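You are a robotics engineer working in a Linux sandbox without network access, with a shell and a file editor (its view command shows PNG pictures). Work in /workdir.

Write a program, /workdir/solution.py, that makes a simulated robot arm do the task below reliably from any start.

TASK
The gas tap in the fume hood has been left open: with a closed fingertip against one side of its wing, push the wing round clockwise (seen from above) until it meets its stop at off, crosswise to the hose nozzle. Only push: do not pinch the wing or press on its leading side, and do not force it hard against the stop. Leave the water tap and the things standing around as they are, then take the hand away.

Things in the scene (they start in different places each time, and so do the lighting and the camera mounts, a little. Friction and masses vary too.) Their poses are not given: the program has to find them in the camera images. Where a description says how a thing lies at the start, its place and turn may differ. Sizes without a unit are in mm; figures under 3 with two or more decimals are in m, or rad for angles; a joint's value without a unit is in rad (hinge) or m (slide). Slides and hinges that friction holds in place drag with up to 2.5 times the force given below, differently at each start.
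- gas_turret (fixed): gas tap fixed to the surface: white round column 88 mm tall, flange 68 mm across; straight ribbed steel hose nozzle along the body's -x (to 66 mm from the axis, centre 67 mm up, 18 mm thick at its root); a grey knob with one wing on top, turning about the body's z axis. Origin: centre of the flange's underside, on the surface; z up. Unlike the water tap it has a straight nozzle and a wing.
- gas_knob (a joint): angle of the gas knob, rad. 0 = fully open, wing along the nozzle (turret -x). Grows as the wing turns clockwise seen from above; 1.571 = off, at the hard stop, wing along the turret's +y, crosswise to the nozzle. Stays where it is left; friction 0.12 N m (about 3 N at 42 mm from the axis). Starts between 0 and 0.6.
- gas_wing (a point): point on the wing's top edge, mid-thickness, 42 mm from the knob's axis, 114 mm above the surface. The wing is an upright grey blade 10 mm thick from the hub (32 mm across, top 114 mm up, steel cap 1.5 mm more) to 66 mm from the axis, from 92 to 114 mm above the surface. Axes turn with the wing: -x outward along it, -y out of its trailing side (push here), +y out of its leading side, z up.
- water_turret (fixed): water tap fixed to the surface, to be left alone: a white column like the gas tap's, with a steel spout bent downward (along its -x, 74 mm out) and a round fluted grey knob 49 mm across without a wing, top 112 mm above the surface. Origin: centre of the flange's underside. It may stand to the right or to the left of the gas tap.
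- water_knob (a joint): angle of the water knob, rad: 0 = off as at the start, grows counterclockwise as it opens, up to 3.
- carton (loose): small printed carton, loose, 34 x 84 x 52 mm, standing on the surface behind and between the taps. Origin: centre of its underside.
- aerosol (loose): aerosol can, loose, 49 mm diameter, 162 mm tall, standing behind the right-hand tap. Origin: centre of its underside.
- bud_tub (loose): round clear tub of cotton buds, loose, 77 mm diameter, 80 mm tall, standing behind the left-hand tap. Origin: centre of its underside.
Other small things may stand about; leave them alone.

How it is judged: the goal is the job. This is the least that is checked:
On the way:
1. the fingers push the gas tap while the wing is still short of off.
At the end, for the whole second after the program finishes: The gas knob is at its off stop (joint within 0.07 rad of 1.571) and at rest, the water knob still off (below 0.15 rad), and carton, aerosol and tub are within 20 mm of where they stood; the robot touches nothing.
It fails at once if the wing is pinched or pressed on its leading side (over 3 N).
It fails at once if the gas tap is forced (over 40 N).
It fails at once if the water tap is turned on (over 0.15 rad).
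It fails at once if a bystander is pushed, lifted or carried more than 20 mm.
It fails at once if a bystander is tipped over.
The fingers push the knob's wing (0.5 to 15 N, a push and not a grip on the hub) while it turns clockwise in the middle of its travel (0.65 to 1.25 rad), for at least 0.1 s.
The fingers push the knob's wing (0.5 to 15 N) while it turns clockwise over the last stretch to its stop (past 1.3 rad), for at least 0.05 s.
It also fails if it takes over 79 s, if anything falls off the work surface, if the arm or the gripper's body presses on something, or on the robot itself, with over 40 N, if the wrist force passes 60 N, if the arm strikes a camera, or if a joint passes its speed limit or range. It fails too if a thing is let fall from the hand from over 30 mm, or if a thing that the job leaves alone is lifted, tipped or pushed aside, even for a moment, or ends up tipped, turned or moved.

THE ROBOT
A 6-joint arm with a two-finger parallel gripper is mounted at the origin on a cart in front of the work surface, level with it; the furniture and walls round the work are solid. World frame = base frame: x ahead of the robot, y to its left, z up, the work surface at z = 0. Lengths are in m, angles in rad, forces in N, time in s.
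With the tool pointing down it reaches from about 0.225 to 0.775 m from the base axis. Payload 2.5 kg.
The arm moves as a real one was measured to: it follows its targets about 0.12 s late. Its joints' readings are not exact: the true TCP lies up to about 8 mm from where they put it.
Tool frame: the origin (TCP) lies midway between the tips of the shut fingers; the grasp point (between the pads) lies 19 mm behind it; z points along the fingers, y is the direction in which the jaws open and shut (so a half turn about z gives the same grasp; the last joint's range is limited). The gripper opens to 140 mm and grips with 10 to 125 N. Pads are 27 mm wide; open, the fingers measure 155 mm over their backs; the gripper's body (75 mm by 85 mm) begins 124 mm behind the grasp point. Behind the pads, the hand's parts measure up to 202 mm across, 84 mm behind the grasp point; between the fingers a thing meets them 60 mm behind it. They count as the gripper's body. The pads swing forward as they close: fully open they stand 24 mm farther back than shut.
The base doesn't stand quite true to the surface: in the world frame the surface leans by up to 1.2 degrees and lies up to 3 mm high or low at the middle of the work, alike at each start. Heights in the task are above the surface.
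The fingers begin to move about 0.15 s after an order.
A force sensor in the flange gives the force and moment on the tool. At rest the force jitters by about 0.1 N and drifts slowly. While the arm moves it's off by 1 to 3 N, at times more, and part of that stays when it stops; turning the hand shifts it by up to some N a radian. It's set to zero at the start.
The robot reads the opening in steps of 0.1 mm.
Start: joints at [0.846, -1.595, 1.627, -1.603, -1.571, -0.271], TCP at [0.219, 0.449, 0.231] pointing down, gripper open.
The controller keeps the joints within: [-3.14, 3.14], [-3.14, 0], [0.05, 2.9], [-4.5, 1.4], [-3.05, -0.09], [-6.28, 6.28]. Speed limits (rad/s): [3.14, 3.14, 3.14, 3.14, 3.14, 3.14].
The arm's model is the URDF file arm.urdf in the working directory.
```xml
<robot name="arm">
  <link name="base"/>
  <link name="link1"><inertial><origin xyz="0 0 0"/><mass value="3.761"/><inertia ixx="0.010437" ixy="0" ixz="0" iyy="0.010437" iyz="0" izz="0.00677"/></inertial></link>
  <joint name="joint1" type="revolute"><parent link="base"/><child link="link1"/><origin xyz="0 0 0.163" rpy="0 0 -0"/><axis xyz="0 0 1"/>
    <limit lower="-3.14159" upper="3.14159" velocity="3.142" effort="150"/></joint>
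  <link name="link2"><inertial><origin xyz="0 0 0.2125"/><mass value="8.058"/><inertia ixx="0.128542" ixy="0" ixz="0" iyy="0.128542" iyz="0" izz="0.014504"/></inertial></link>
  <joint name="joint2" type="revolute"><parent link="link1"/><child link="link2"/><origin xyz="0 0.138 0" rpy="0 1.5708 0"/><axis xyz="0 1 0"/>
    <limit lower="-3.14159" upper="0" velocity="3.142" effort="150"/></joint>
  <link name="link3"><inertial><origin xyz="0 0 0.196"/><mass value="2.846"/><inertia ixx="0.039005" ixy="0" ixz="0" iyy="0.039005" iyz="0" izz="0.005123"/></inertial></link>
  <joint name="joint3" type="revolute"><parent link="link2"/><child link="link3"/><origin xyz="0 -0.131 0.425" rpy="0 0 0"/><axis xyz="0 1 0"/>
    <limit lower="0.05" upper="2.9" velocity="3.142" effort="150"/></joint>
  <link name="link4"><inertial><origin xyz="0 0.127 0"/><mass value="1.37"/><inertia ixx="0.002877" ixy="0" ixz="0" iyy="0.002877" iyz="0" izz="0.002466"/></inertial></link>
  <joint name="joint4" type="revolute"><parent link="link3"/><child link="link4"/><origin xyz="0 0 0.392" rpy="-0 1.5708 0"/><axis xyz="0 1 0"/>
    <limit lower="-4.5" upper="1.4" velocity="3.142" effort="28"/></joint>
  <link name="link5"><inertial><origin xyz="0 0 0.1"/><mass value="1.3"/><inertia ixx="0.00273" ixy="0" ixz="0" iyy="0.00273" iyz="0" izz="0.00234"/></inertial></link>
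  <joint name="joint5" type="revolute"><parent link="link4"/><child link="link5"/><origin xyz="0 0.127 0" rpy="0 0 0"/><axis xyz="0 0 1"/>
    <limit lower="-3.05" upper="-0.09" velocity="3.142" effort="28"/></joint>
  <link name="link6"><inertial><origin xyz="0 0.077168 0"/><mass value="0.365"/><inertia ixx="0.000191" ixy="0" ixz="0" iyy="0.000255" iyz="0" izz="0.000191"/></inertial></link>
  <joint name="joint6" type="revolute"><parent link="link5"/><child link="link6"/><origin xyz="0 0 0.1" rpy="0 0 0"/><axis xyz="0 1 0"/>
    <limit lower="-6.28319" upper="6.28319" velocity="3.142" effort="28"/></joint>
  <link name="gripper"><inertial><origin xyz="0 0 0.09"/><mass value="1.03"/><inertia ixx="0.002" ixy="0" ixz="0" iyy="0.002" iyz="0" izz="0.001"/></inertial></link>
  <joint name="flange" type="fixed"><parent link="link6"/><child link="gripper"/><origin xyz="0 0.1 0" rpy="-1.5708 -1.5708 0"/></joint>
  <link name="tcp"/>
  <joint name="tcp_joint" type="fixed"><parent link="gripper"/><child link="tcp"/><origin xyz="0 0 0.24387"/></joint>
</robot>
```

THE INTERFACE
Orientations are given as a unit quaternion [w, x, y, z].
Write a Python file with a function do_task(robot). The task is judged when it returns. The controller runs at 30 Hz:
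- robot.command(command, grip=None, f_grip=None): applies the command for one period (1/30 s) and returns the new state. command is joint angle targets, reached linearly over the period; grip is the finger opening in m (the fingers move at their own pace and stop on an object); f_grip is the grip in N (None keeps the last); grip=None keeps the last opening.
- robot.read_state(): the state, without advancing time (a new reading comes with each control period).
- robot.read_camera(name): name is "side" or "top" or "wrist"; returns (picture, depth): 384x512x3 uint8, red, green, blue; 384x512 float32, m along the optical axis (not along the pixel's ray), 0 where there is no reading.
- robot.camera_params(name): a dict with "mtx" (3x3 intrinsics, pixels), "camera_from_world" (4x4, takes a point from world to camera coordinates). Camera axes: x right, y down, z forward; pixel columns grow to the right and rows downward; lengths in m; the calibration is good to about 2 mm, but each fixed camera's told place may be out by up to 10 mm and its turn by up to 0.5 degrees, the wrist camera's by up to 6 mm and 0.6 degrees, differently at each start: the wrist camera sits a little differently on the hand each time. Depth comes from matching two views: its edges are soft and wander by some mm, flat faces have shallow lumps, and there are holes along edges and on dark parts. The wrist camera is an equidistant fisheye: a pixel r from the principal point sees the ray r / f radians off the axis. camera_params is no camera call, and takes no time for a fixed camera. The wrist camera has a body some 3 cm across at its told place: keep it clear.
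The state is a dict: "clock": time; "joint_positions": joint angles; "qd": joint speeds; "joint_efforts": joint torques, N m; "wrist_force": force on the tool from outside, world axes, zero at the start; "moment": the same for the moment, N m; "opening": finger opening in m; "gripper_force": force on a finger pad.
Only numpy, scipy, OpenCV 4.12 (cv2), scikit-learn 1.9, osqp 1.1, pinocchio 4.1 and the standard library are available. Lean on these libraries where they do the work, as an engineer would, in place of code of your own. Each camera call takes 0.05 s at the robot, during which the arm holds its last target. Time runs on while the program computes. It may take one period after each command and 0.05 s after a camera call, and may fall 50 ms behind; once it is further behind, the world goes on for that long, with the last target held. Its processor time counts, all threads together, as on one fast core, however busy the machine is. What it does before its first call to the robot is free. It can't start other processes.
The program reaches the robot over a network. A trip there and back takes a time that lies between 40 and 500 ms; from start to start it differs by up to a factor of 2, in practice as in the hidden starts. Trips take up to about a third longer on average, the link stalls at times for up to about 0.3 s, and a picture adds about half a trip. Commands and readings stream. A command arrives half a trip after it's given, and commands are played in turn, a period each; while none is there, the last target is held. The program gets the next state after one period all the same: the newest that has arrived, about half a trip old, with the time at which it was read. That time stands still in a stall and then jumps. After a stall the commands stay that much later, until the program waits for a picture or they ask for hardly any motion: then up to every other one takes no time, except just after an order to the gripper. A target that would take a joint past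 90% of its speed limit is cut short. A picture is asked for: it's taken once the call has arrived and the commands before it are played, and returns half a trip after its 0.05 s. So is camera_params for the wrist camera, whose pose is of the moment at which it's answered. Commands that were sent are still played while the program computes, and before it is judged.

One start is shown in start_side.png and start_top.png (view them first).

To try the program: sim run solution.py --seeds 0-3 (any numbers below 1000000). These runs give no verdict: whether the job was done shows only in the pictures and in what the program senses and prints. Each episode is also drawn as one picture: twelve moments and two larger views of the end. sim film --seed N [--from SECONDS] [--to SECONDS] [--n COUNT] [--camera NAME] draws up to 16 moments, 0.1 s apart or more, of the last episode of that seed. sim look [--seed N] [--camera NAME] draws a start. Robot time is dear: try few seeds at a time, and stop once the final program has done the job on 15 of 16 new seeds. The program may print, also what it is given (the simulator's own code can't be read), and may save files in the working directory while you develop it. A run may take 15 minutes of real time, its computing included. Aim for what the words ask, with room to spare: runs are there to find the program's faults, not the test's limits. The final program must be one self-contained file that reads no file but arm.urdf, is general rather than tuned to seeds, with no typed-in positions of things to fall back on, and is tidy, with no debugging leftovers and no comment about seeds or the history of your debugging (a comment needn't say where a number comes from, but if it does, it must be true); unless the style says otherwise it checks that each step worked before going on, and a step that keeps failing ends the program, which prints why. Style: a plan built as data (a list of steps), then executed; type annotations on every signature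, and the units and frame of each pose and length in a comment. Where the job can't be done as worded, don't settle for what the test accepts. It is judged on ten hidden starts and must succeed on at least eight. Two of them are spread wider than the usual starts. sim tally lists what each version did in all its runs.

View /workdir/start_side.png

View /workdir/start_top.png

```bash
cd /workdir; ls -la; sim --help; sim run --help; sim look --help; nproc
```

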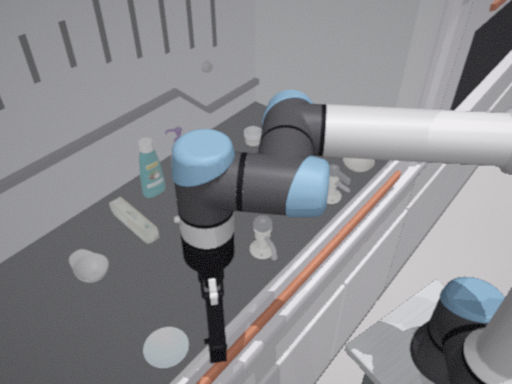

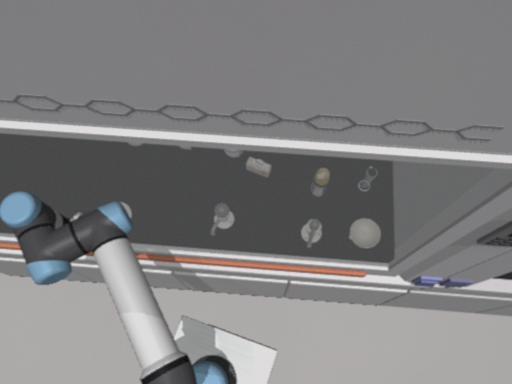

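```text
total 544
drwxr-xr-x  3 agent agent   4096 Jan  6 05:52 .
drwxr-xr-x 23 root  root    4096 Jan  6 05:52 ..
-rw-r--r--  1 agent agent   2854 Jan  1  1970 arm.urdf
drwxr-xr-x  2 agent agent   4096 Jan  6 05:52 pics
-rw-r--r--  1 agent agent 293733 Jan  1  1970 start_side.png
-rw-r--r--  1 agent agent 241858 Jan  1  1970 start_top.png
usage: sim [-h] {run,look,film,tally} ...

positional arguments:
  {run,look,film,tally}

options:
  -h, --help            show this help message and exit
usage: sim run [-h] [--seeds SEEDS] [--film] program

positional arguments:
  program

options:
  -h, --help     show this help message and exit
  --seeds SEEDS
  --film
usage: sim look [-h] [--seed SEED] [--camera CAMERA]

options:
  -h, --help       show this help message and exit
  --seed SEED
  --camera CAMERA
4
```

```bash
cd /workdir; for s in 1 2 3; do sim look --seed $s; done; sim look --seed 1 --camera wrist; ls pics; sim tally
```

```text
picture: /workdir/pics/look_1.png
picture: /workdir/pics/look_2.png
picture: /workdir/pics/look_3.png
picture: /workdir/pics/look_4.png
look_1.png
look_2.png
look_3.png
look_4.png
no runs yet
```

View /workdir/pics/look_1.png

View /workdir/pics/look_2.png

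View /workdir/pics/look_3.png

View /workdir/pics/look_4.png

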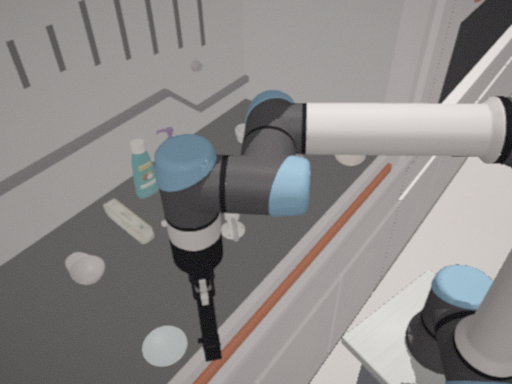

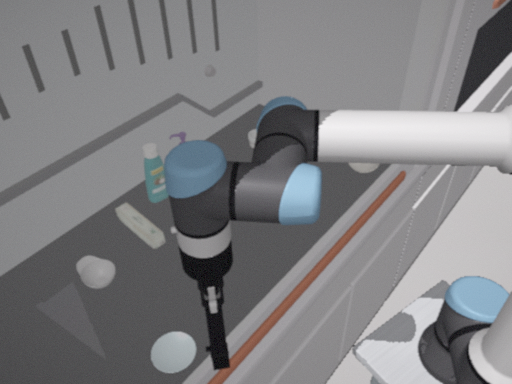

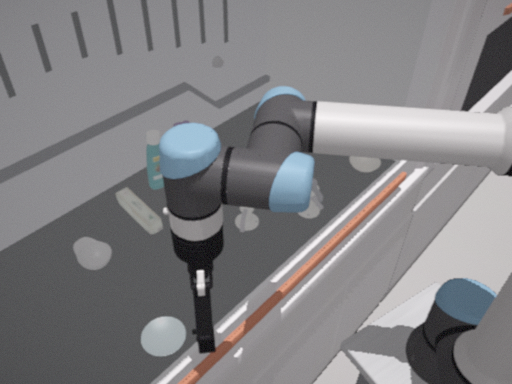

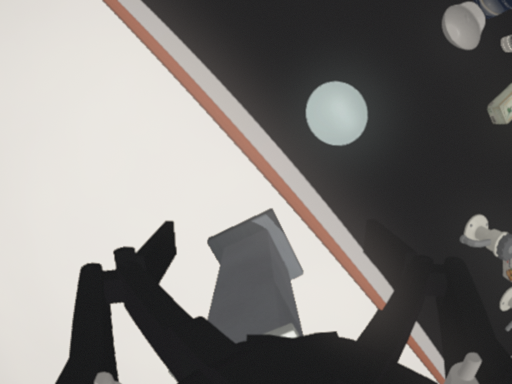

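```bash
cd /workdir; mkdir -p dev; cat > dev/probe0.py <<'E'
import numpy as np, pickle, time, os
def do_task(robot):
    d={}
    d['s']=robot.read_state(); print(d['s'])
    for c in ('top','side','wrist'):
        d[c]=(robot.read_camera(c),robot.camera_params(c)); print(c,d[c][1],robot.read_state()['clock'])
    n=len([f for f in os.listdir('/workdir/dev') if f.startswith('p0_')])
    pickle.dump(d,open(f'/workdir/dev/p0_{int(time.time()*1000)}.pkl','wb'))
E
sim run dev/probe0.py --seeds 0-3; ls dev pics
```

```text
seed 0: ran (3.56 s)
  peaks (forces smoothed over 0.04 s; joint_speed as a share of its limit): {'wrist_N': 0.02, 'joint_speed': 0.0}
  printed:
    {'clock': 0.0, 'joint_positions': array([ 0.8457  , -1.5945  ,  1.6272  , -1.6035  , -1.5708  , -0.271308]), 'qd': array([ 0.00102382, -0.0010036 , -0.00247251, -0.0013594 , -0.0018396 ,
           -0.00012462]), 'joint_efforts': array([ 1.56008618e-01, -2.28517755e+01, -2.37076935e+01, -2.65508623e+00,
           -4.98261072e-03,  6.96824654e-03]), 'wrist_force': array([0., 0., 0.]), 'moment': array([-3.48337114e-05, -4.90121448e-04,  2.96479561e-04]), 'gripper_force': 0.0, 'opening': 0.139997}
    top {'mtx': array([[468.56832057,   0.        , 256.95493134],
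           [  0.        , 468.56832057, 180.62136753],
           [  0.        ,   0.        ,   1.        ]]), 'camera_from_world': array([[ 0.37907075, -0.92536097, -0.00352809, -0.1547528 ],
           [-0.868419  , -0.35442265, -0.34674634,  0.59601447],
           [ 0.31961509,  0.13450526, -0.93795231,  1.38336249],
           [ 0.        ,  0.        ,  0.        ,  1.        ]])} 0.4333
    side {'mtx': array([[474.47481766,   0.        , 260.79488734],
           [  0.        , 474.47481766, 188.40226265],
           [  0.        ,   0.        ,   1.        ]]), 'camera_from_world': array([[-0.59941048, -0.80013982, -0.02198508,  0.40228673],
           [-0.51792187,  0.40864088, -0.75151152,  0.34461336],
           [ 0.6102983 , -0.43907733, -0.65935354,  1.04837237],
           [ 0.        ,  0.        ,  0.        ,  1.        ]])} 1.025
    wrist {'mtx': array([[297.31863964,   0.        , 253.71366708],
           [  0.        , 297.31863964, 195.71251544],
           [  0.        ,   0.        ,   1.        ]]), 'camera_from_world': array([[ 8.98759813e-01, -4.38441050e-01,  4.93618933e-04,
             1.51031748e-02],
           [-4.27879241e-01, -8.76862431e-01,  2.19161203e-01,
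             4.60115703e-01],
           [-9.56564320e-02, -1.97184491e-01, -9.75688538e-01,
             5.68949297e-01],
           [ 0.00000000e+00,  0.00000000e+00,  0.00000000e+00,
             1.00000000e+00]])} 2.075
seed 1: ran (2.97 s)
  peaks (forces smoothed over 0.04 s; joint_speed as a share of its limit): {'wrist_N': 0.02, 'joint_speed': 0.0}
  printed:
    {'clock': 0.0, 'joint_positions': array([ 0.8457  , -1.5945  ,  1.6272  , -1.6035  , -1.5708  , -0.271296]), 'qd': array([-0.0006917 ,  0.00020572, -0.00210662, -0.00043017,  0.00293413,
            0.00203996]), 'joint_efforts': array([ 1.59767709e-01, -2.28745067e+01, -2.36991139e+01, -2.65251190e+00,
            1.41728801e-02,  1.61769913e-02]), 'wrist_force': array([0., 0., 0.]), 'moment': array([0.00568079, 0.00378697, 0.00214058]), 'gripper_force': 0.0, 'opening': 0.139997}
    top {'mtx': array([[468.56832057,   0.        , 256.95493134],
           [  0.        , 468.56832057, 180.62136753],
           [  0.        ,   0.        ,   1.        ]]), 'camera_from_world': array([[ 0.36562303, -0.93060475, -0.01716392, -0.13981666],
           [-0.88129417, -0.34019992, -0.32800092,  0.56106759],
           [ 0.29940005,  0.13505115, -0.94452146,  1.39145896],
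           [ 0.        ,  0.        ,  0.        ,  1.        ]])} 0.325
    side {'mtx': array([[474.47481766,   0.        , 260.79488734],
           [  0.        , 474.47481766, 188.40226265],
           [  0.        ,   0.        ,   1.        ]]), 'camera_from_world': array([[-0.61399855, -0.78919642, -0.01322095,  0.39822339],
           [-0.52597697,  0.42158685, -0.73865605,  0.34717529],
           [ 0.58851848, -0.44657983, -0.67395285,  1.07007862],
           [ 0.        ,  0.        ,  0.        ,  1.        ]])} 0.7917
    wrist {'mtx': array([[297.31863964,   0.        , 253.71366708],
           [  0.        , 297.31863964, 195.71251544],
           [  0.        ,   0.        ,   1.        ]]), 'camera_from_world': array([[ 8.98759843e-01, -4.38440990e-01,  4.93493351e-04,
             1.51080967e-02],
           [-4.27879142e-01, -8.76862438e-01,  2.19161365e-01,
             4.60118004e-01],
           [-9.56566002e-02, -1.97184590e-01, -9.75688502e-01,
             5.68942076e-01],
           [ 0.00000000e+00,  0.00000000e+00,  0.00000000e+00,
             1.00000000e+00]])} 1.525
seed 2: ran (3.82 s)
  peaks (forces smoothed over 0.04 s; joint_speed as a share of its limit): {'wrist_N': 0.02, 'joint_speed': 0.0}
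  printed:
    {'clock': 0.0, 'joint_positions': array([ 0.8457  , -1.5945  ,  1.6272  , -1.6035  , -1.5708  , -0.271296]), 'qd': array([-0.00100106, -0.00134315,  0.00158937,  0.00056815,  0.00173209,
           -0.00194875]), 'joint_efforts': array([ 1.56070891e-01, -2.28897868e+01, -2.37083709e+01, -2.65543180e+00,
           -3.40968795e-03, -1.24524104e-02]), 'wrist_force': array([0., 0., 0.]), 'moment': array([-8.72065146e-05,  8.25294135e-04,  6.22348903e-04]), 'gripper_force': 0.0, 'opening': 0.139997}
    top {'mtx': array([[468.56832057,   0.        , 256.95493134],
           [  0.        , 468.56832057, 180.62136753],
           [  0.        ,   0.        ,   1.        ]]), 'camera_from_world': array([[ 0.36198694, -0.93204637, -0.01596899, -0.14603288],
           [-0.87725899, -0.33481536, -0.34396996,  0.58416848],
           [ 0.31524929,  0.13852158, -0.93884485,  1.41716708],
           [ 0.        ,  0.        ,  0.        ,  1.        ]])} 0.4667
    side {'mtx': array([[474.47481766,   0.        , 260.79488734],
           [  0.        , 474.47481766, 188.40226265],
           [  0.        ,   0.        ,   1.        ]]), 'camera_from_world': array([[-0.58484297, -0.81048766, -0.03268712,  0.43843548],
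           [-0.52417114,  0.40837786, -0.74730993,  0.36574794],
           [ 0.61903417, -0.41992532, -0.66367117,  1.04124563],
           [ 0.        ,  0.        ,  0.        ,  1.        ]])} 1.175
    wrist {'mtx': array([[297.31863964,   0.        , 253.71366708],
           [  0.        , 297.31863964, 195.71251544],
           [  0.        ,   0.        ,   1.        ]]), 'camera_from_world': array([[ 8.98759841e-01, -4.38440993e-01,  4.93606042e-04,
             1.51170390e-02],
           [-4.27879177e-01, -8.76862447e-01,  2.19161261e-01,
             4.60127623e-01],
           [-9.56564565e-02, -1.97184544e-01, -9.75688525e-01,
             5.68933917e-01],
           [ 0.00000000e+00,  0.00000000e+00,  0.00000000e+00,
             1.00000000e+00]])} 2.3
seed 3: ran (2.76 s)
  peaks (forces smoothed over 0.04 s; joint_speed as a share of its limit): {'wrist_N': 0.02, 'joint_speed': 0.0}
  printed:
    {'clock': 0.0, 'joint_positions': array([ 0.8457  , -1.5945  ,  1.6272  , -1.6035  , -1.5708  , -0.271296]), 'qd': array([-0.0014096 ,  0.00100791,  0.00028329,  0.00106197, -0.00026117,
           -0.00136618]), 'joint_efforts': array([ 1.41562330e-01, -2.29154590e+01, -2.37122762e+01, -2.63598398e+00,
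            4.77036804e-03, -2.45153762e-03]), 'wrist_force': array([0., 0., 0.]), 'moment': array([-0.00447217,  0.00070046,  0.00340925]), 'gripper_force': 0.0, 'opening': 0.139997}
    top {'mtx': array([[468.56832057,   0.        , 256.95493134],
           [  0.        , 468.56832057, 180.62136753],
           [  0.        ,   0.        ,   1.        ]]), 'camera_from_world': array([[ 0.40062299, -0.91623295, -0.00429024, -0.17239437],
           [-0.86446936, -0.37642936, -0.33315712,  0.57123731],
           [ 0.30363456,  0.13717918, -0.94286156,  1.41451329],
           [ 0.        ,  0.        ,  0.        ,  1.        ]])} 0.2833
    side {'mtx': array([[474.47481766,   0.        , 260.79488734],
           [  0.        , 474.47481766, 188.40226265],
           [  0.        ,   0.        ,   1.        ]]), 'camera_from_world': array([[-0.55132052, -0.8341178 ,  0.01712249,  0.39755595],
           [-0.56100286,  0.35545503, -0.74761455,  0.37737301],
           [ 0.61751233, -0.42178101, -0.66391212,  1.05530465],
           [ 0.        ,  0.        ,  0.        ,  1.        ]])} 0.6833
    wrist {'mtx': array([[297.31863964,   0.        , 253.71366708],
           [  0.        , 297.31863964, 195.71251544],
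           [  0.        ,   0.        ,   1.        ]]), 'camera_from_world': array([[ 8.98759778e-01, -4.38441123e-01,  4.93539281e-04,
             1.51074484e-02],
           [-4.27879290e-01, -8.76862388e-01,  2.19161279e-01,
             4.60120680e-01],
           [-9.56565513e-02, -1.97184517e-01, -9.75688521e-01,
             5.68946000e-01],
           [ 0.00000000e+00,  0.00000000e+00,  0.00000000e+00,
             1.00000000e+00]])} 1.3417
4 run
dev:
p0_1799214789436.pkl
p0_1799214789615.pkl
p0_1799214790298.pkl
p0_1799214791831.pkl
probe0.py

pics:
look_1.png
look_2.png
look_3.png
look_4.png
```

```bash
cd /workdir; cat > dev/u.py <<'E'
import numpy as np, cv2, pickle, glob
def cloud(depth,p,fish=False):
    K=p['mtx'];v,u=np.mgrid[:384,:512]
    x=(u-K[0,2])/K[0,0];y=(v-K[1,2])/K[1,1]
    if fish:
        r=np.hypot(x,y)+1e-9; s=np.tan(np.minimum(r,1.5))/r; x=x*s;y=y*s
    P=np.stack([x*depth,y*depth,depth],-1)
    T=np.linalg.inv(p['camera_from_world'])
    return P@T[:3,:3].T+T[:3,3]
def hmap(P,col,x0,x1,y0,y1,res,z0,z1):
    m=(P[:,0]>x0)&(P[:,0]<x1)&(P[:,1]>y0)&(P[:,1]<y1)&(P[:,2]<z1)&(P[:,2]>z0-.05)
    P=P[m];col=col[m];o=np.argsort(P[:,2]);P=P[o];col=col[o]
    H=int((x1-x0)/res)+1;W=int((y1-y0)/res)+1
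    r=((x1-P[:,0])/res).astype(int);c=((y1-P[:,1])/res).astype(int)
    a=np.zeros((H,W,3),np.uint8);b=a.copy()
    cc=cv2.applyColorMap(np.clip((P[:,2]-z0)/(z1-z0)*255,0,255).astype(np.uint8)[:,None],cv2.COLORMAP_TURBO)[:,0]
    a[r,c]=cc;b[r,c]=col[:,::-1]
    return a,b
E
cat > dev/a.py <<'E'
from u import *
rows=[]
for f in sorted(glob.glob('p0_*')):
    d=pickle.load(open(f,'rb'))
    (im,de),p=d['top'];P=cloud(de,p)[de>0]
    print([np.linalg.inv(d[c][1]['camera_from_world'])[:3,3].round(3) for c in ('top','side','wrist')])
    a,b=hmap(P,im[de>0],0,.9,-.6,.7,.004,-.02,.2)
    (im,de),p=d['side'];P2=cloud(de,p)[de>0]
    c,_=hmap(np.r_[P,P2],np.zeros((len(P)+len(P2),3),np.uint8),0,.9,-.6,.7,.004,-.02,1.2)
    rows.append(np.hstack([a,b,c]))
cv2.imwrite('o.png',cv2.resize(np.vstack(rows),None,fx=1.6,fy=1.6,interpolation=0))
E
cd dev; python3 a.py
```

View /workdir/dev/o.png

```text
[array([ 0.129, -0.127,  1.496]), array([-0.203,  0.646,  0.983]), array([0.238, 0.522, 0.454])]
[array([ 0.133, -0.137,  1.523]), array([-0.221,  0.643,  0.976]), array([0.238, 0.522, 0.454])]
[array([ 0.119, -0.137,  1.529]), array([-0.196,  0.643,  0.979]), array([0.238, 0.522, 0.454])]
[array([ 0.134, -0.118,  1.504]), array([-0.22 ,  0.641,  0.959]), array([0.238, 0.522, 0.454])]
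```

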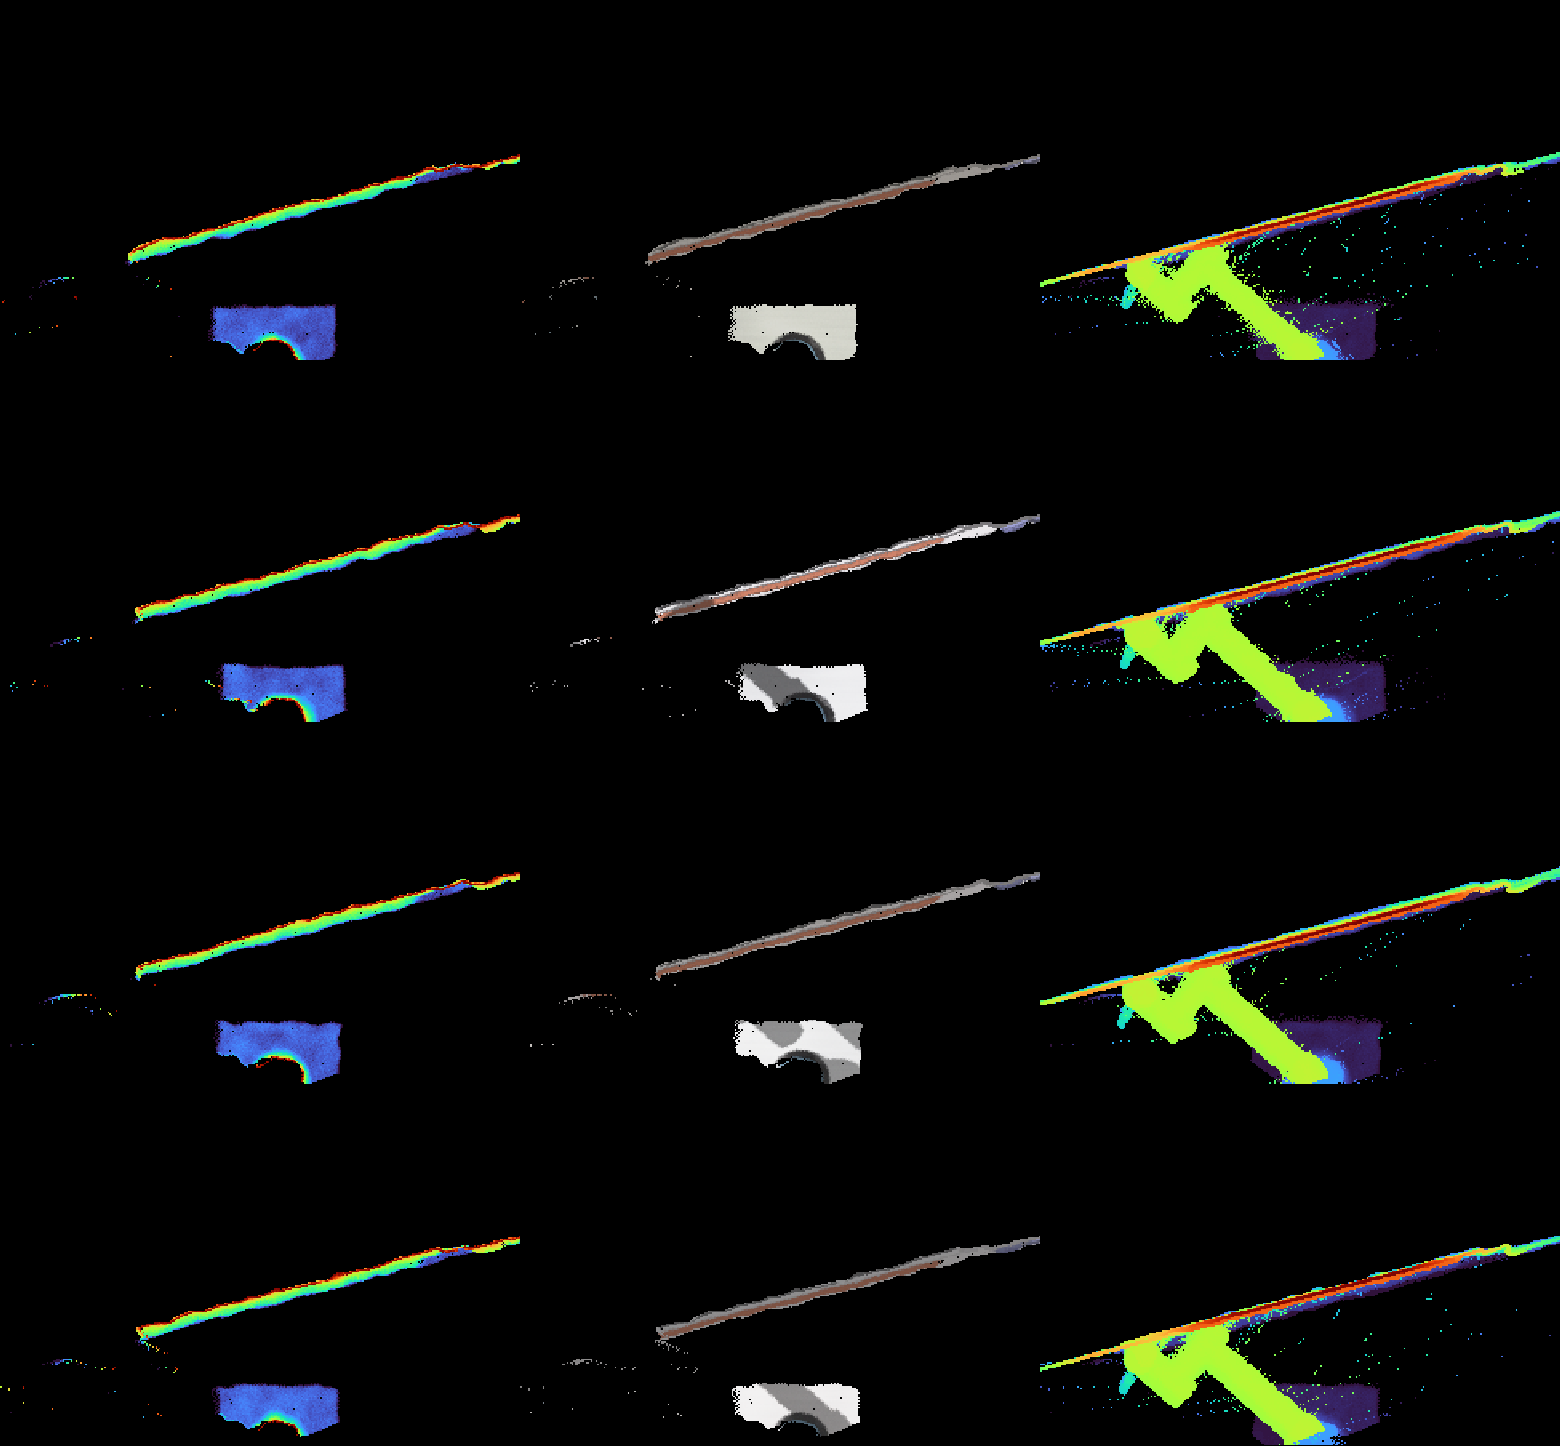

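```bash
cd /workdir/dev; cat > a.py <<'E'
from u import *
d=pickle.load(open(sorted(glob.glob('p0_*'))[0],'rb'))
rows=[]
for c in ('top','side','wrist'):
    (im,de),p=d[c];P=cloud(de,p,c=='wrist')
    z=cv2.applyColorMap(np.clip((P[...,2]+.1)/1.3*255,0,255).astype(np.uint8),cv2.COLORMAP_TURBO);z[de==0]=0
    dd=cv2.applyColorMap(np.clip(de/2*255,0,255).astype(np.uint8),cv2.COLORMAP_TURBO);dd[de==0]=0
    rows.append(np.hstack([im[...,::-1],dd,z]))
    if c=='top':
        for v in range(0,384,8): print(v,de[v,280].round(3),P[v,280].round(3))
cv2.imwrite('o.png',np.vstack(rows))
E
python3 a.py
```

View /workdir/dev/o.png

```text
0 0.385 [ 0.382 -0.042  1.18 ]
8 0.392 [ 0.381 -0.043  1.173]
16 0.403 [ 0.382 -0.043  1.161]
24 0.412 [ 0.381 -0.044  1.152]
32 0.423 [ 0.381 -0.044  1.14 ]
40 0.435 [ 0.382 -0.044  1.127]
48 0.448 [ 0.383 -0.044  1.114]
56 0.459 [ 0.382 -0.045  1.102]
64 0.474 [ 0.384 -0.045  1.086]
72 0.487 [ 0.383 -0.045  1.073]
80 0.502 [ 0.383 -0.046  1.057]
88 0.522 [ 0.386 -0.045  1.036]
96 0.536 [ 0.385 -0.046  1.021]
104 0.548 [ 0.382 -0.048  1.007]
112 0.573 [ 0.385 -0.048  0.982]
120 0.593 [ 0.385 -0.048  0.961]
128 0.61 [ 0.383 -0.049  0.942]
136 0.611 [ 0.374 -0.053  0.937]
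144 0.645 [ 0.378 -0.052  0.903]
152 0.69 [ 0.385 -0.051  0.857]
160 0.726 [ 0.388 -0.051  0.82 ]
168 0.756 [ 0.387 -0.053  0.788]
176 0.784 [ 0.385 -0.055  0.757]
184 0.829 [ 0.387 -0.055  0.711]
192 0.876 [ 0.388 -0.056  0.661]
200 0.937 [ 0.392 -0.057  0.597]
208 0.987 [ 0.392 -0.059  0.543]
216 1.049 [ 0.392 -0.06   0.478]
224 1.113 [ 0.391 -0.063  0.41 ]
232 1.188 [ 0.391 -0.065  0.33 ]
240 1.304 [ 0.397 -0.067  0.209]
248 1.407 [ 0.397 -0.07   0.099]
256 1.435 [ 0.381 -0.078  0.064]
264 1.52 [ 0.373 -0.083 -0.03 ]
272 1.768 [ 0.386 -0.087 -0.288]
280 0.0 [ 0.129 -0.127  1.496]
288 2.334 [ 0.398 -0.101 -0.886]
296 2.319 [ 0.362 -0.114 -0.884]
304 2.312 [ 0.326 -0.128 -0.89 ]
312 2.308 [ 0.291 -0.141 -0.898]
320 2.294 [ 0.256 -0.154 -0.897]
328 2.273 [ 0.22  -0.167 -0.887]
336 2.274 [ 0.186 -0.181 -0.901]
344 2.259 [ 0.152 -0.193 -0.898]
352 2.232 [ 0.118 -0.206 -0.882]
360 2.223 [ 0.085 -0.218 -0.885]
368 2.216 [ 0.051 -0.231 -0.889]
376 2.184 [ 0.02  -0.242 -0.868]
```

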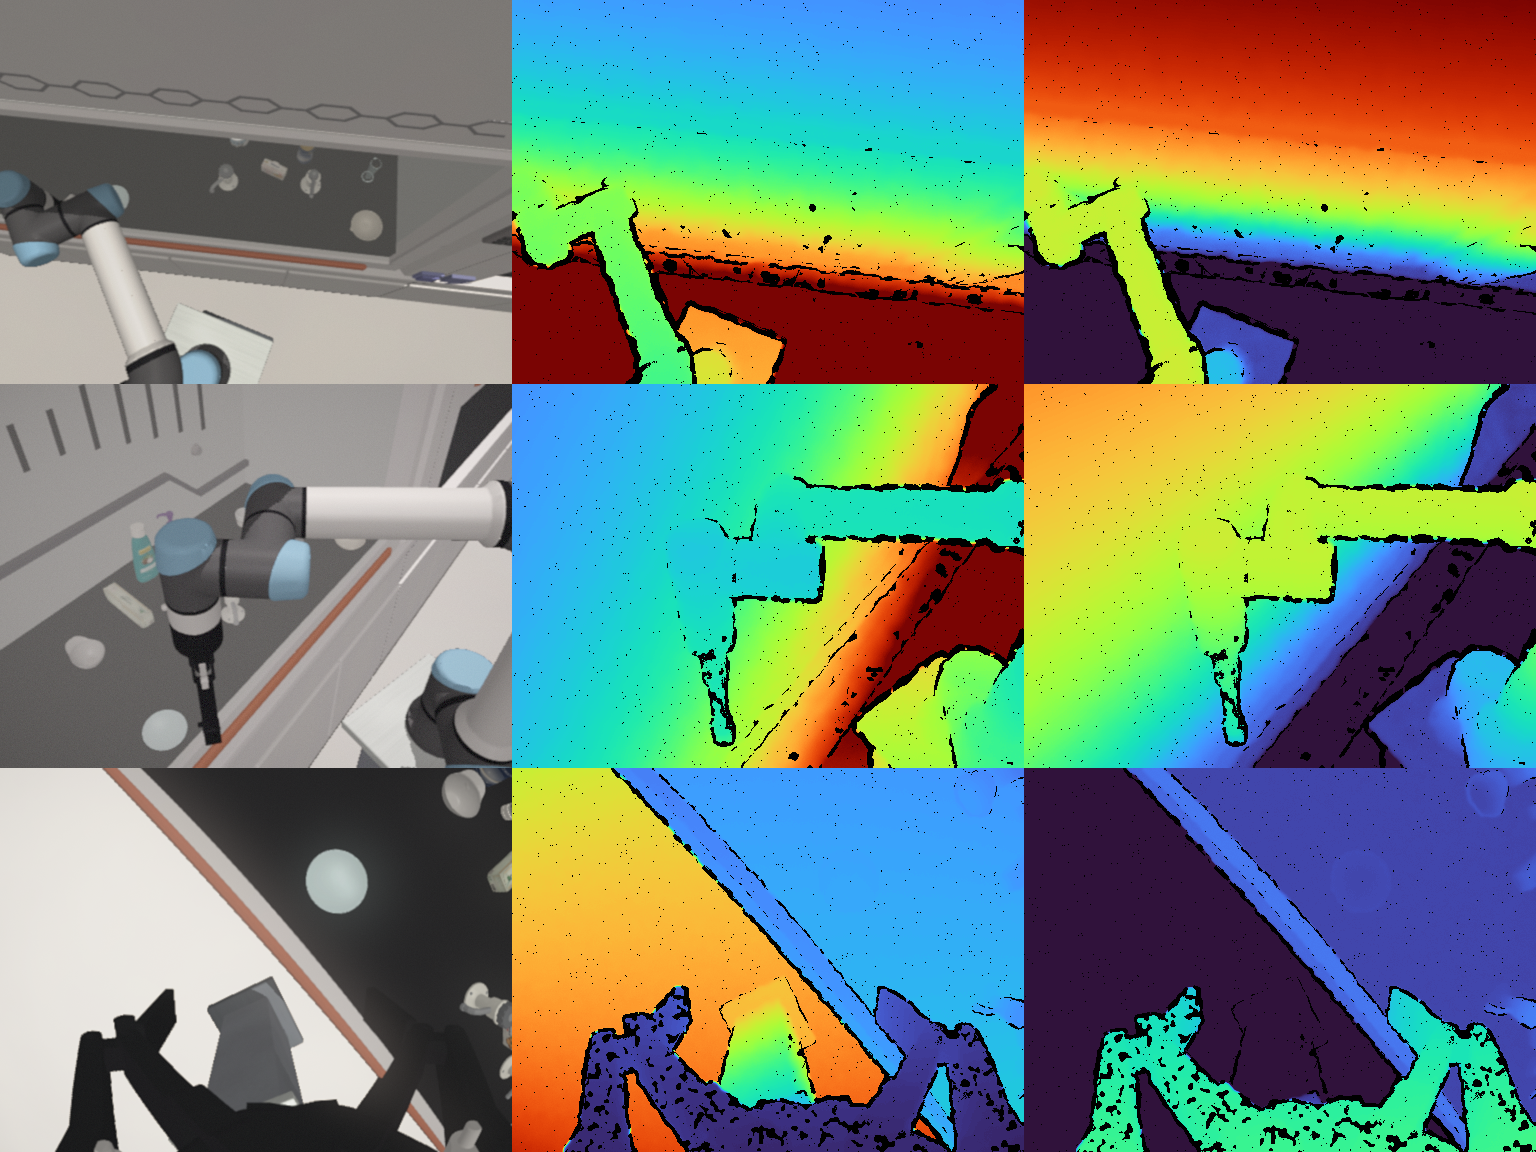

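```bash
cd /workdir; cat > dev/probe1.py <<'E'
import numpy as np, pickle, time, pinocchio as pin
M=pin.buildModelFromUrdf('arm.urdf');D=M.createData();F=M.getFrameId('tcp')
def fk(q):
    pin.framesForwardKinematics(M,D,q);return D.oMf[F].copy()
def R(y): # tool x along heading y
    c,s=np.cos(y),np.sin(y);return np.array([[c,s,0],[s,-c,0],[0,0,-1.]])
def ik(q,p,y):
    q=q.copy()
    for _ in range(20):
        T=fk(q);e=np.r_[p-T.translation,pin.log3(R(y)@T.rotation.T)]
        if np.linalg.norm(e)<1e-6:break
        q+=np.linalg.solve(pin.computeFrameJacobian(M,D,q,F,pin.LOCAL_WORLD_ALIGNED),e)
    return q
def do_task(robot):
    s=robot.read_state();q=s['joint_positions'].copy();T=fk(q);p=T.translation.copy();y=np.arctan2(T.rotation[1,0],T.rotation[0,0])
    C=np.linalg.inv(robot.camera_params('wrist')['camera_from_world'])
    print(p,y,'\n',(np.linalg.inv(T.homogeneous)@C).round(4))
    out=[]
    def go(p1,y1,dur):
        nonlocal p,y,q
        n=int(dur*30);fm=0;p1=np.array(p1)
        for i in range(1,n+1):
            a=(1-np.cos(np.pi*i/n))/2
            q=ik(q,p+(p1-p)*a,y+(y1-y)*a);s=robot.command(q,0.0,20)
            f=np.linalg.norm(s['wrist_force']);fm=max(f,fm)
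            if f>12 or np.abs(s['joint_positions']-q).max()>.6: print('stop',s);return False
        for i in range(20): s=robot.command(q)
        p,y=p1,y1;print(p,fm,s['wrist_force'],(fk(s['joint_positions']).translation-p).round(4),s['opening'],s['clock'])
        out.append((robot.read_camera('wrist'),robot.camera_params('wrist'),fk(q).homogeneous));return True
    y0=y
    go(p+[0,0,.05],y,1.5) and go(p+[.05,-.02,0],y,4) and go([.42,.2,.28],y0-.7,3) and go([.48,.03,.28],y0-1.0,3) and go([.5,-.05,.22],y0-1.0,2)
    pickle.dump((out,[(robot.read_camera(c),robot.camera_params(c)) for c in('top','side')]),open(f'/workdir/dev/p1_{int(time.time()*1000)}.pkl','wb'))
E
sim run dev/probe1.py --seeds 0
```

```text
seed 0: ran (24.73 s)
  peaks (forces smoothed over 0.04 s; joint_speed as a share of its limit): {'wrist_N': 0.45, 'joint_speed': 0.1}
  printed:
    [0.21919011 0.44940313 0.23119272] 1.1170116732060726 
     [[-1.000e-04 -9.757e-01 -2.192e-01  7.360e-02]
     [ 1.000e+00 -2.000e-04  5.000e-04 -1.530e-02]
     [-5.000e-04 -2.192e-01  9.757e-01 -2.231e-01]
     [ 0.000e+00  0.000e+00  0.000e+00  1.000e+00]]
    [0.21919011 0.44940313 0.28119272] 1.7529560253700303 [-0.49282568  0.31761645 -1.12262109] [ 0.  0. -0.] 0.0 2.375
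    [0.26919011 0.42940313 0.28119272] 1.8714709065583577 [-0.10803115  0.61661431 -0.30908455] [-0.  0. -0.] 0.0 8.0667
    [0.42 0.2  0.28] 3.747684100209077 [ 2.64349721 -0.66102711 -0.06927051] [-0.  0.  0.] 0.0 12.725
    [0.48 0.03 0.28] 4.857034650392784 [ 3.07338501 -2.46423254 -0.37153226] [-0.  0. -0.] 0.0 17.3667
    [ 0.5  -0.05  0.22] 5.045211548768777 [ 2.99789203 -2.12349389  0.1890846 ] [-0.  0. -0.] 0.0 21.025
seed 0 drawn, picture: /workdir/pics/film_5_0.png
1 run
```

```bash
cd /workdir/dev; cat > a.py <<'E'
from u import *
out,fx=pickle.load(open(sorted(glob.glob('p1_*'))[0],'rb'))
rows=[]
for (im,de),p,T in out[2:]:
    P=cloud(de,p,True)
    z=cv2.applyColorMap(np.clip((P[...,2]+.02)/.2*255,0,255).astype(np.uint8),cv2.COLORMAP_TURBO);z[de==0]=0
    a,b=hmap(P[de>0],im[de>0],.2,.966,-.5,.522,.002,-.02,.2)
    rows.append(np.hstack([im[...,::-1],z,cv2.resize(a,(512,384))]))
cv2.imwrite('o.png',np.vstack(rows))
E
python3 a.py
```

View /workdir/dev/o.png

View /workdir/pics/film_5_0.png

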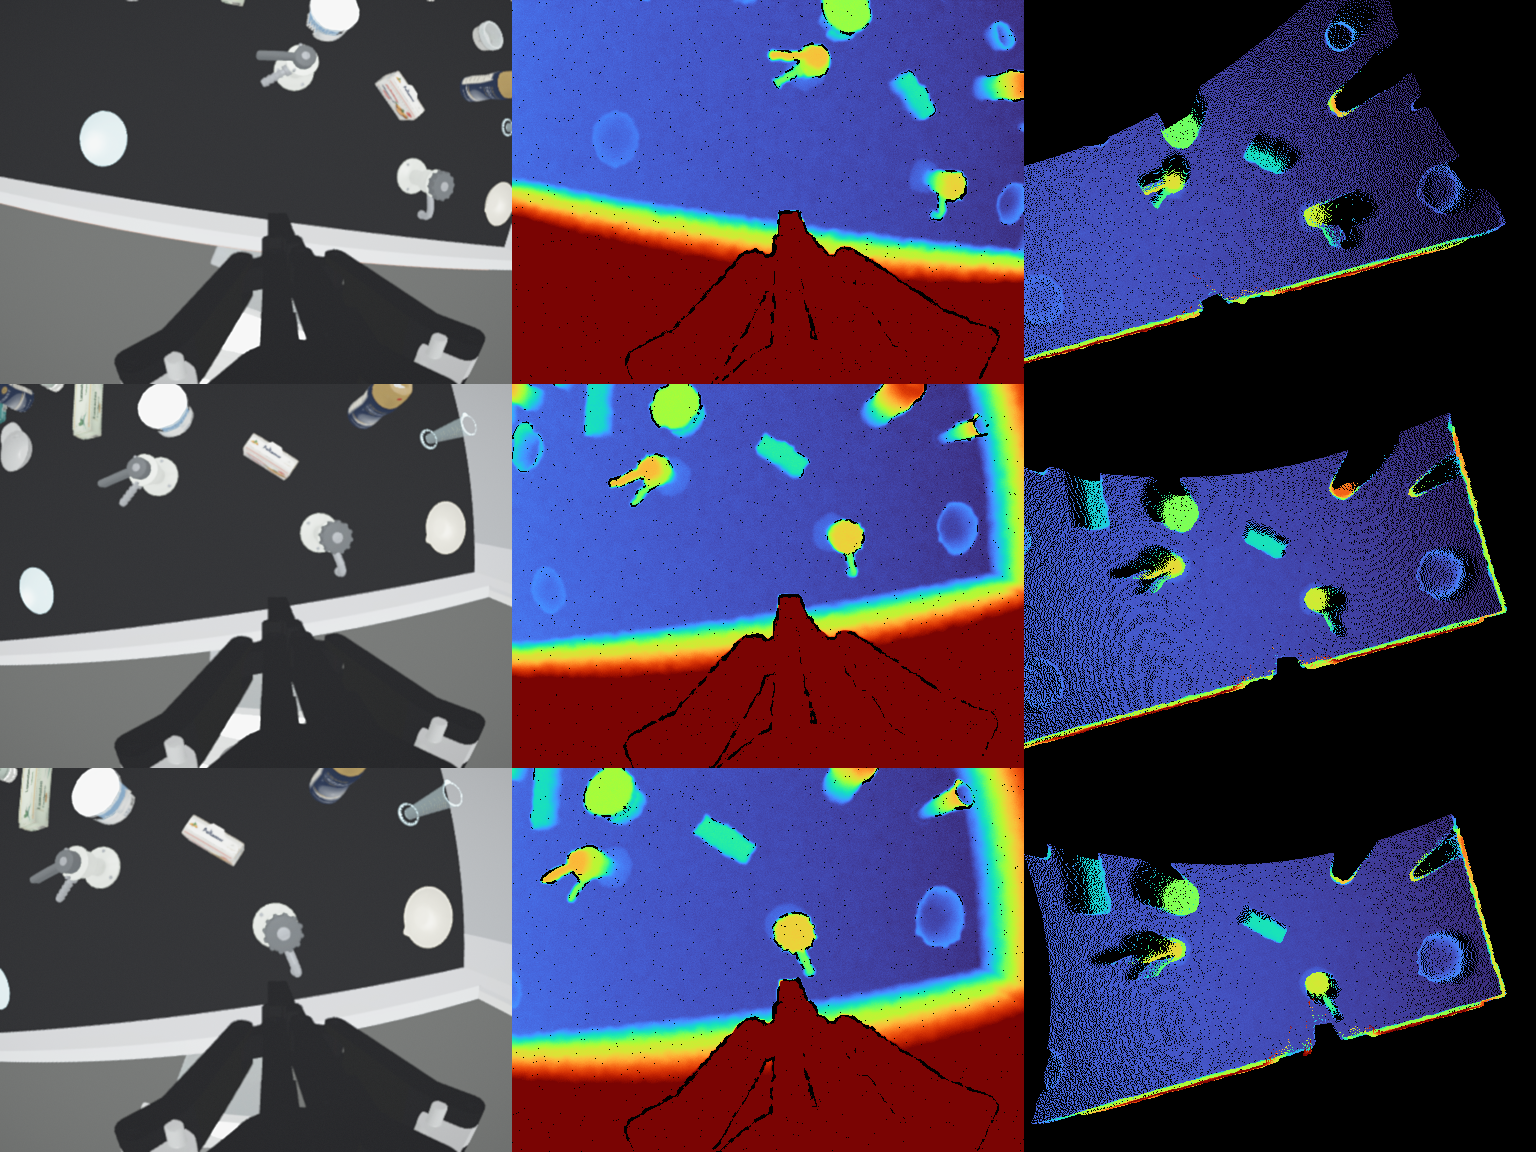

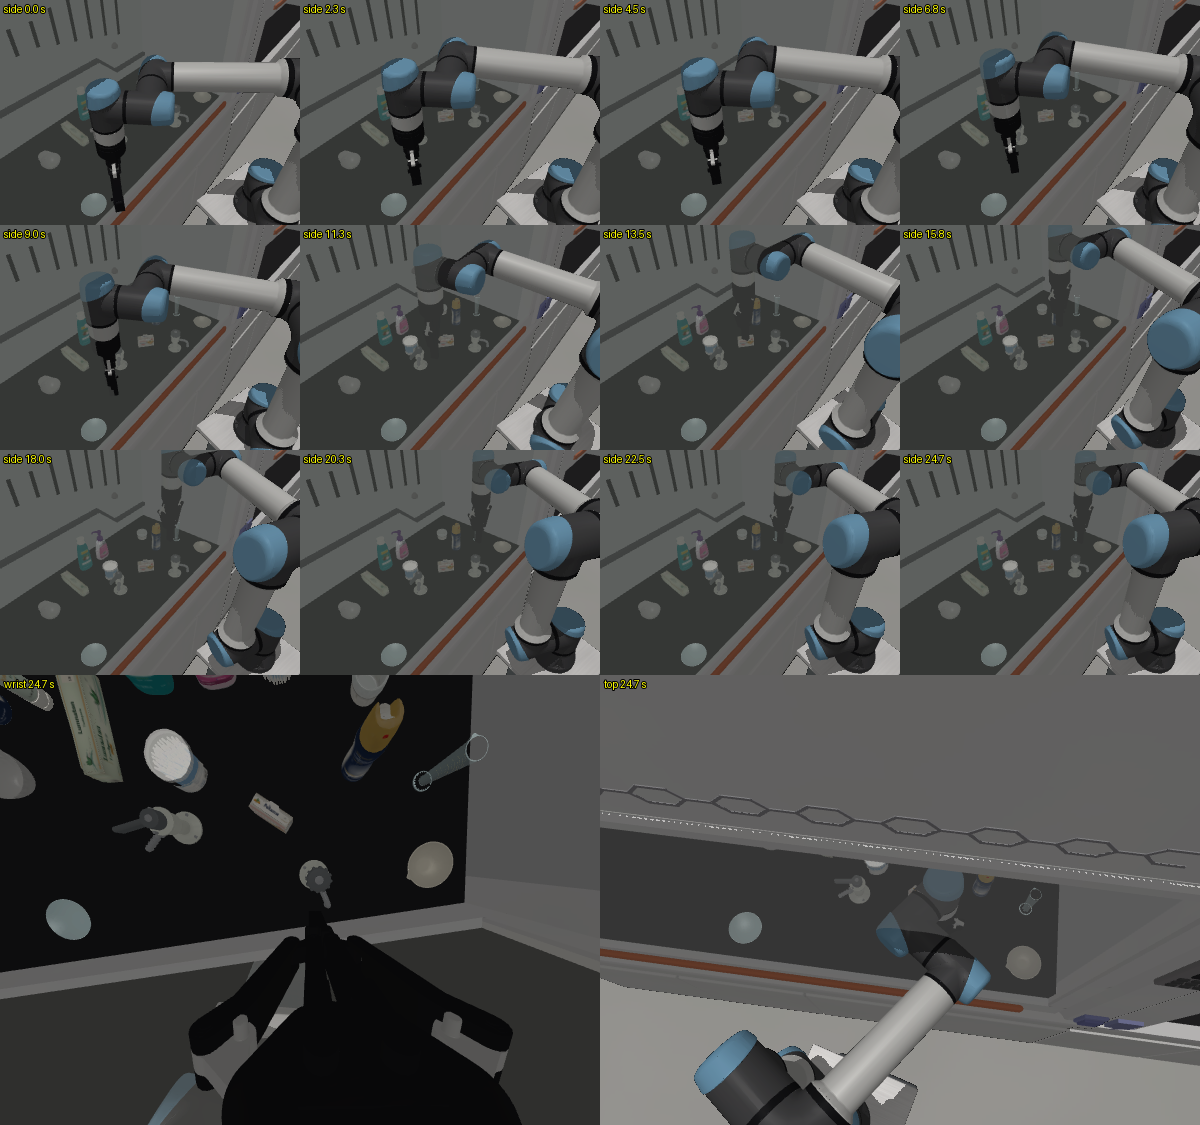

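```bash
cd /workdir/dev; cat > a.py <<'E'
from u import *
import matplotlib; matplotlib.use('Agg'); import matplotlib.pyplot as plt
out,fx=pickle.load(open(sorted(glob.glob('p1_*'))[0],'rb'))
f,ax=plt.subplots(3,4,figsize=(18,13))
for i,((im,de),p,T) in enumerate(out[2:]):
    P=cloud(de,p,True)[de>0]
    m=(abs(P[:,2])<.025);A=np.c_[P[m,:2],np.ones(m.sum())];z=P[m,2];w=np.ones(len(z),bool)
    for t in(.01,.005,.003):
        c=np.linalg.lstsq(A[w],z[w],rcond=None)[0];w=abs(A@c-z)<t
    print(c,np.std((A@c-z)[w]))
    h=P[:,2]-P[:,:2]@c[:2]-c[2]
    m=(np.hypot(P[:,0]-.6,P[:,1]-.22)<.09)&(h>.02)&(h<.13)
    ax[i,0].scatter(P[m,0],P[m,1],c=h[m],s=8,cmap='turbo',vmin=.02,vmax=.125);ax[i,0].axis('equal')
    ax[i,1].scatter(P[m,0],h[m],s=3)
    Q=(P-T[:3,3])@T[:3,:3];m=(abs(Q[:,0])<.04)&(abs(Q[:,1])<.04)&(Q[:,2]>-.07)&(Q[:,2]<.03)
    ax[i,2].scatter(Q[m,1],-Q[m,2],c=Q[m,0],s=4,cmap='turbo');ax[i,2].axis('equal');ax[i,2].grid()
    ax[i,3].scatter(Q[m,0],-Q[m,2],c=Q[m,1],s=4,cmap='turbo');ax[i,3].axis('equal');ax[i,3].grid()
plt.tight_layout();plt.savefig('o.png',dpi=85)
E
python3 a.py
```

View /workdir/dev/o.png

```text
Traceback (most recent call last):
  File "/workdir/dev/a.py", line 2, in <module>
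    import matplotlib; matplotlib.use('Agg'); import matplotlib.pyplot as plt
    ^^^^^^^^^^^^^^^^^
ModuleNotFoundError: No module named 'matplotlib'
```

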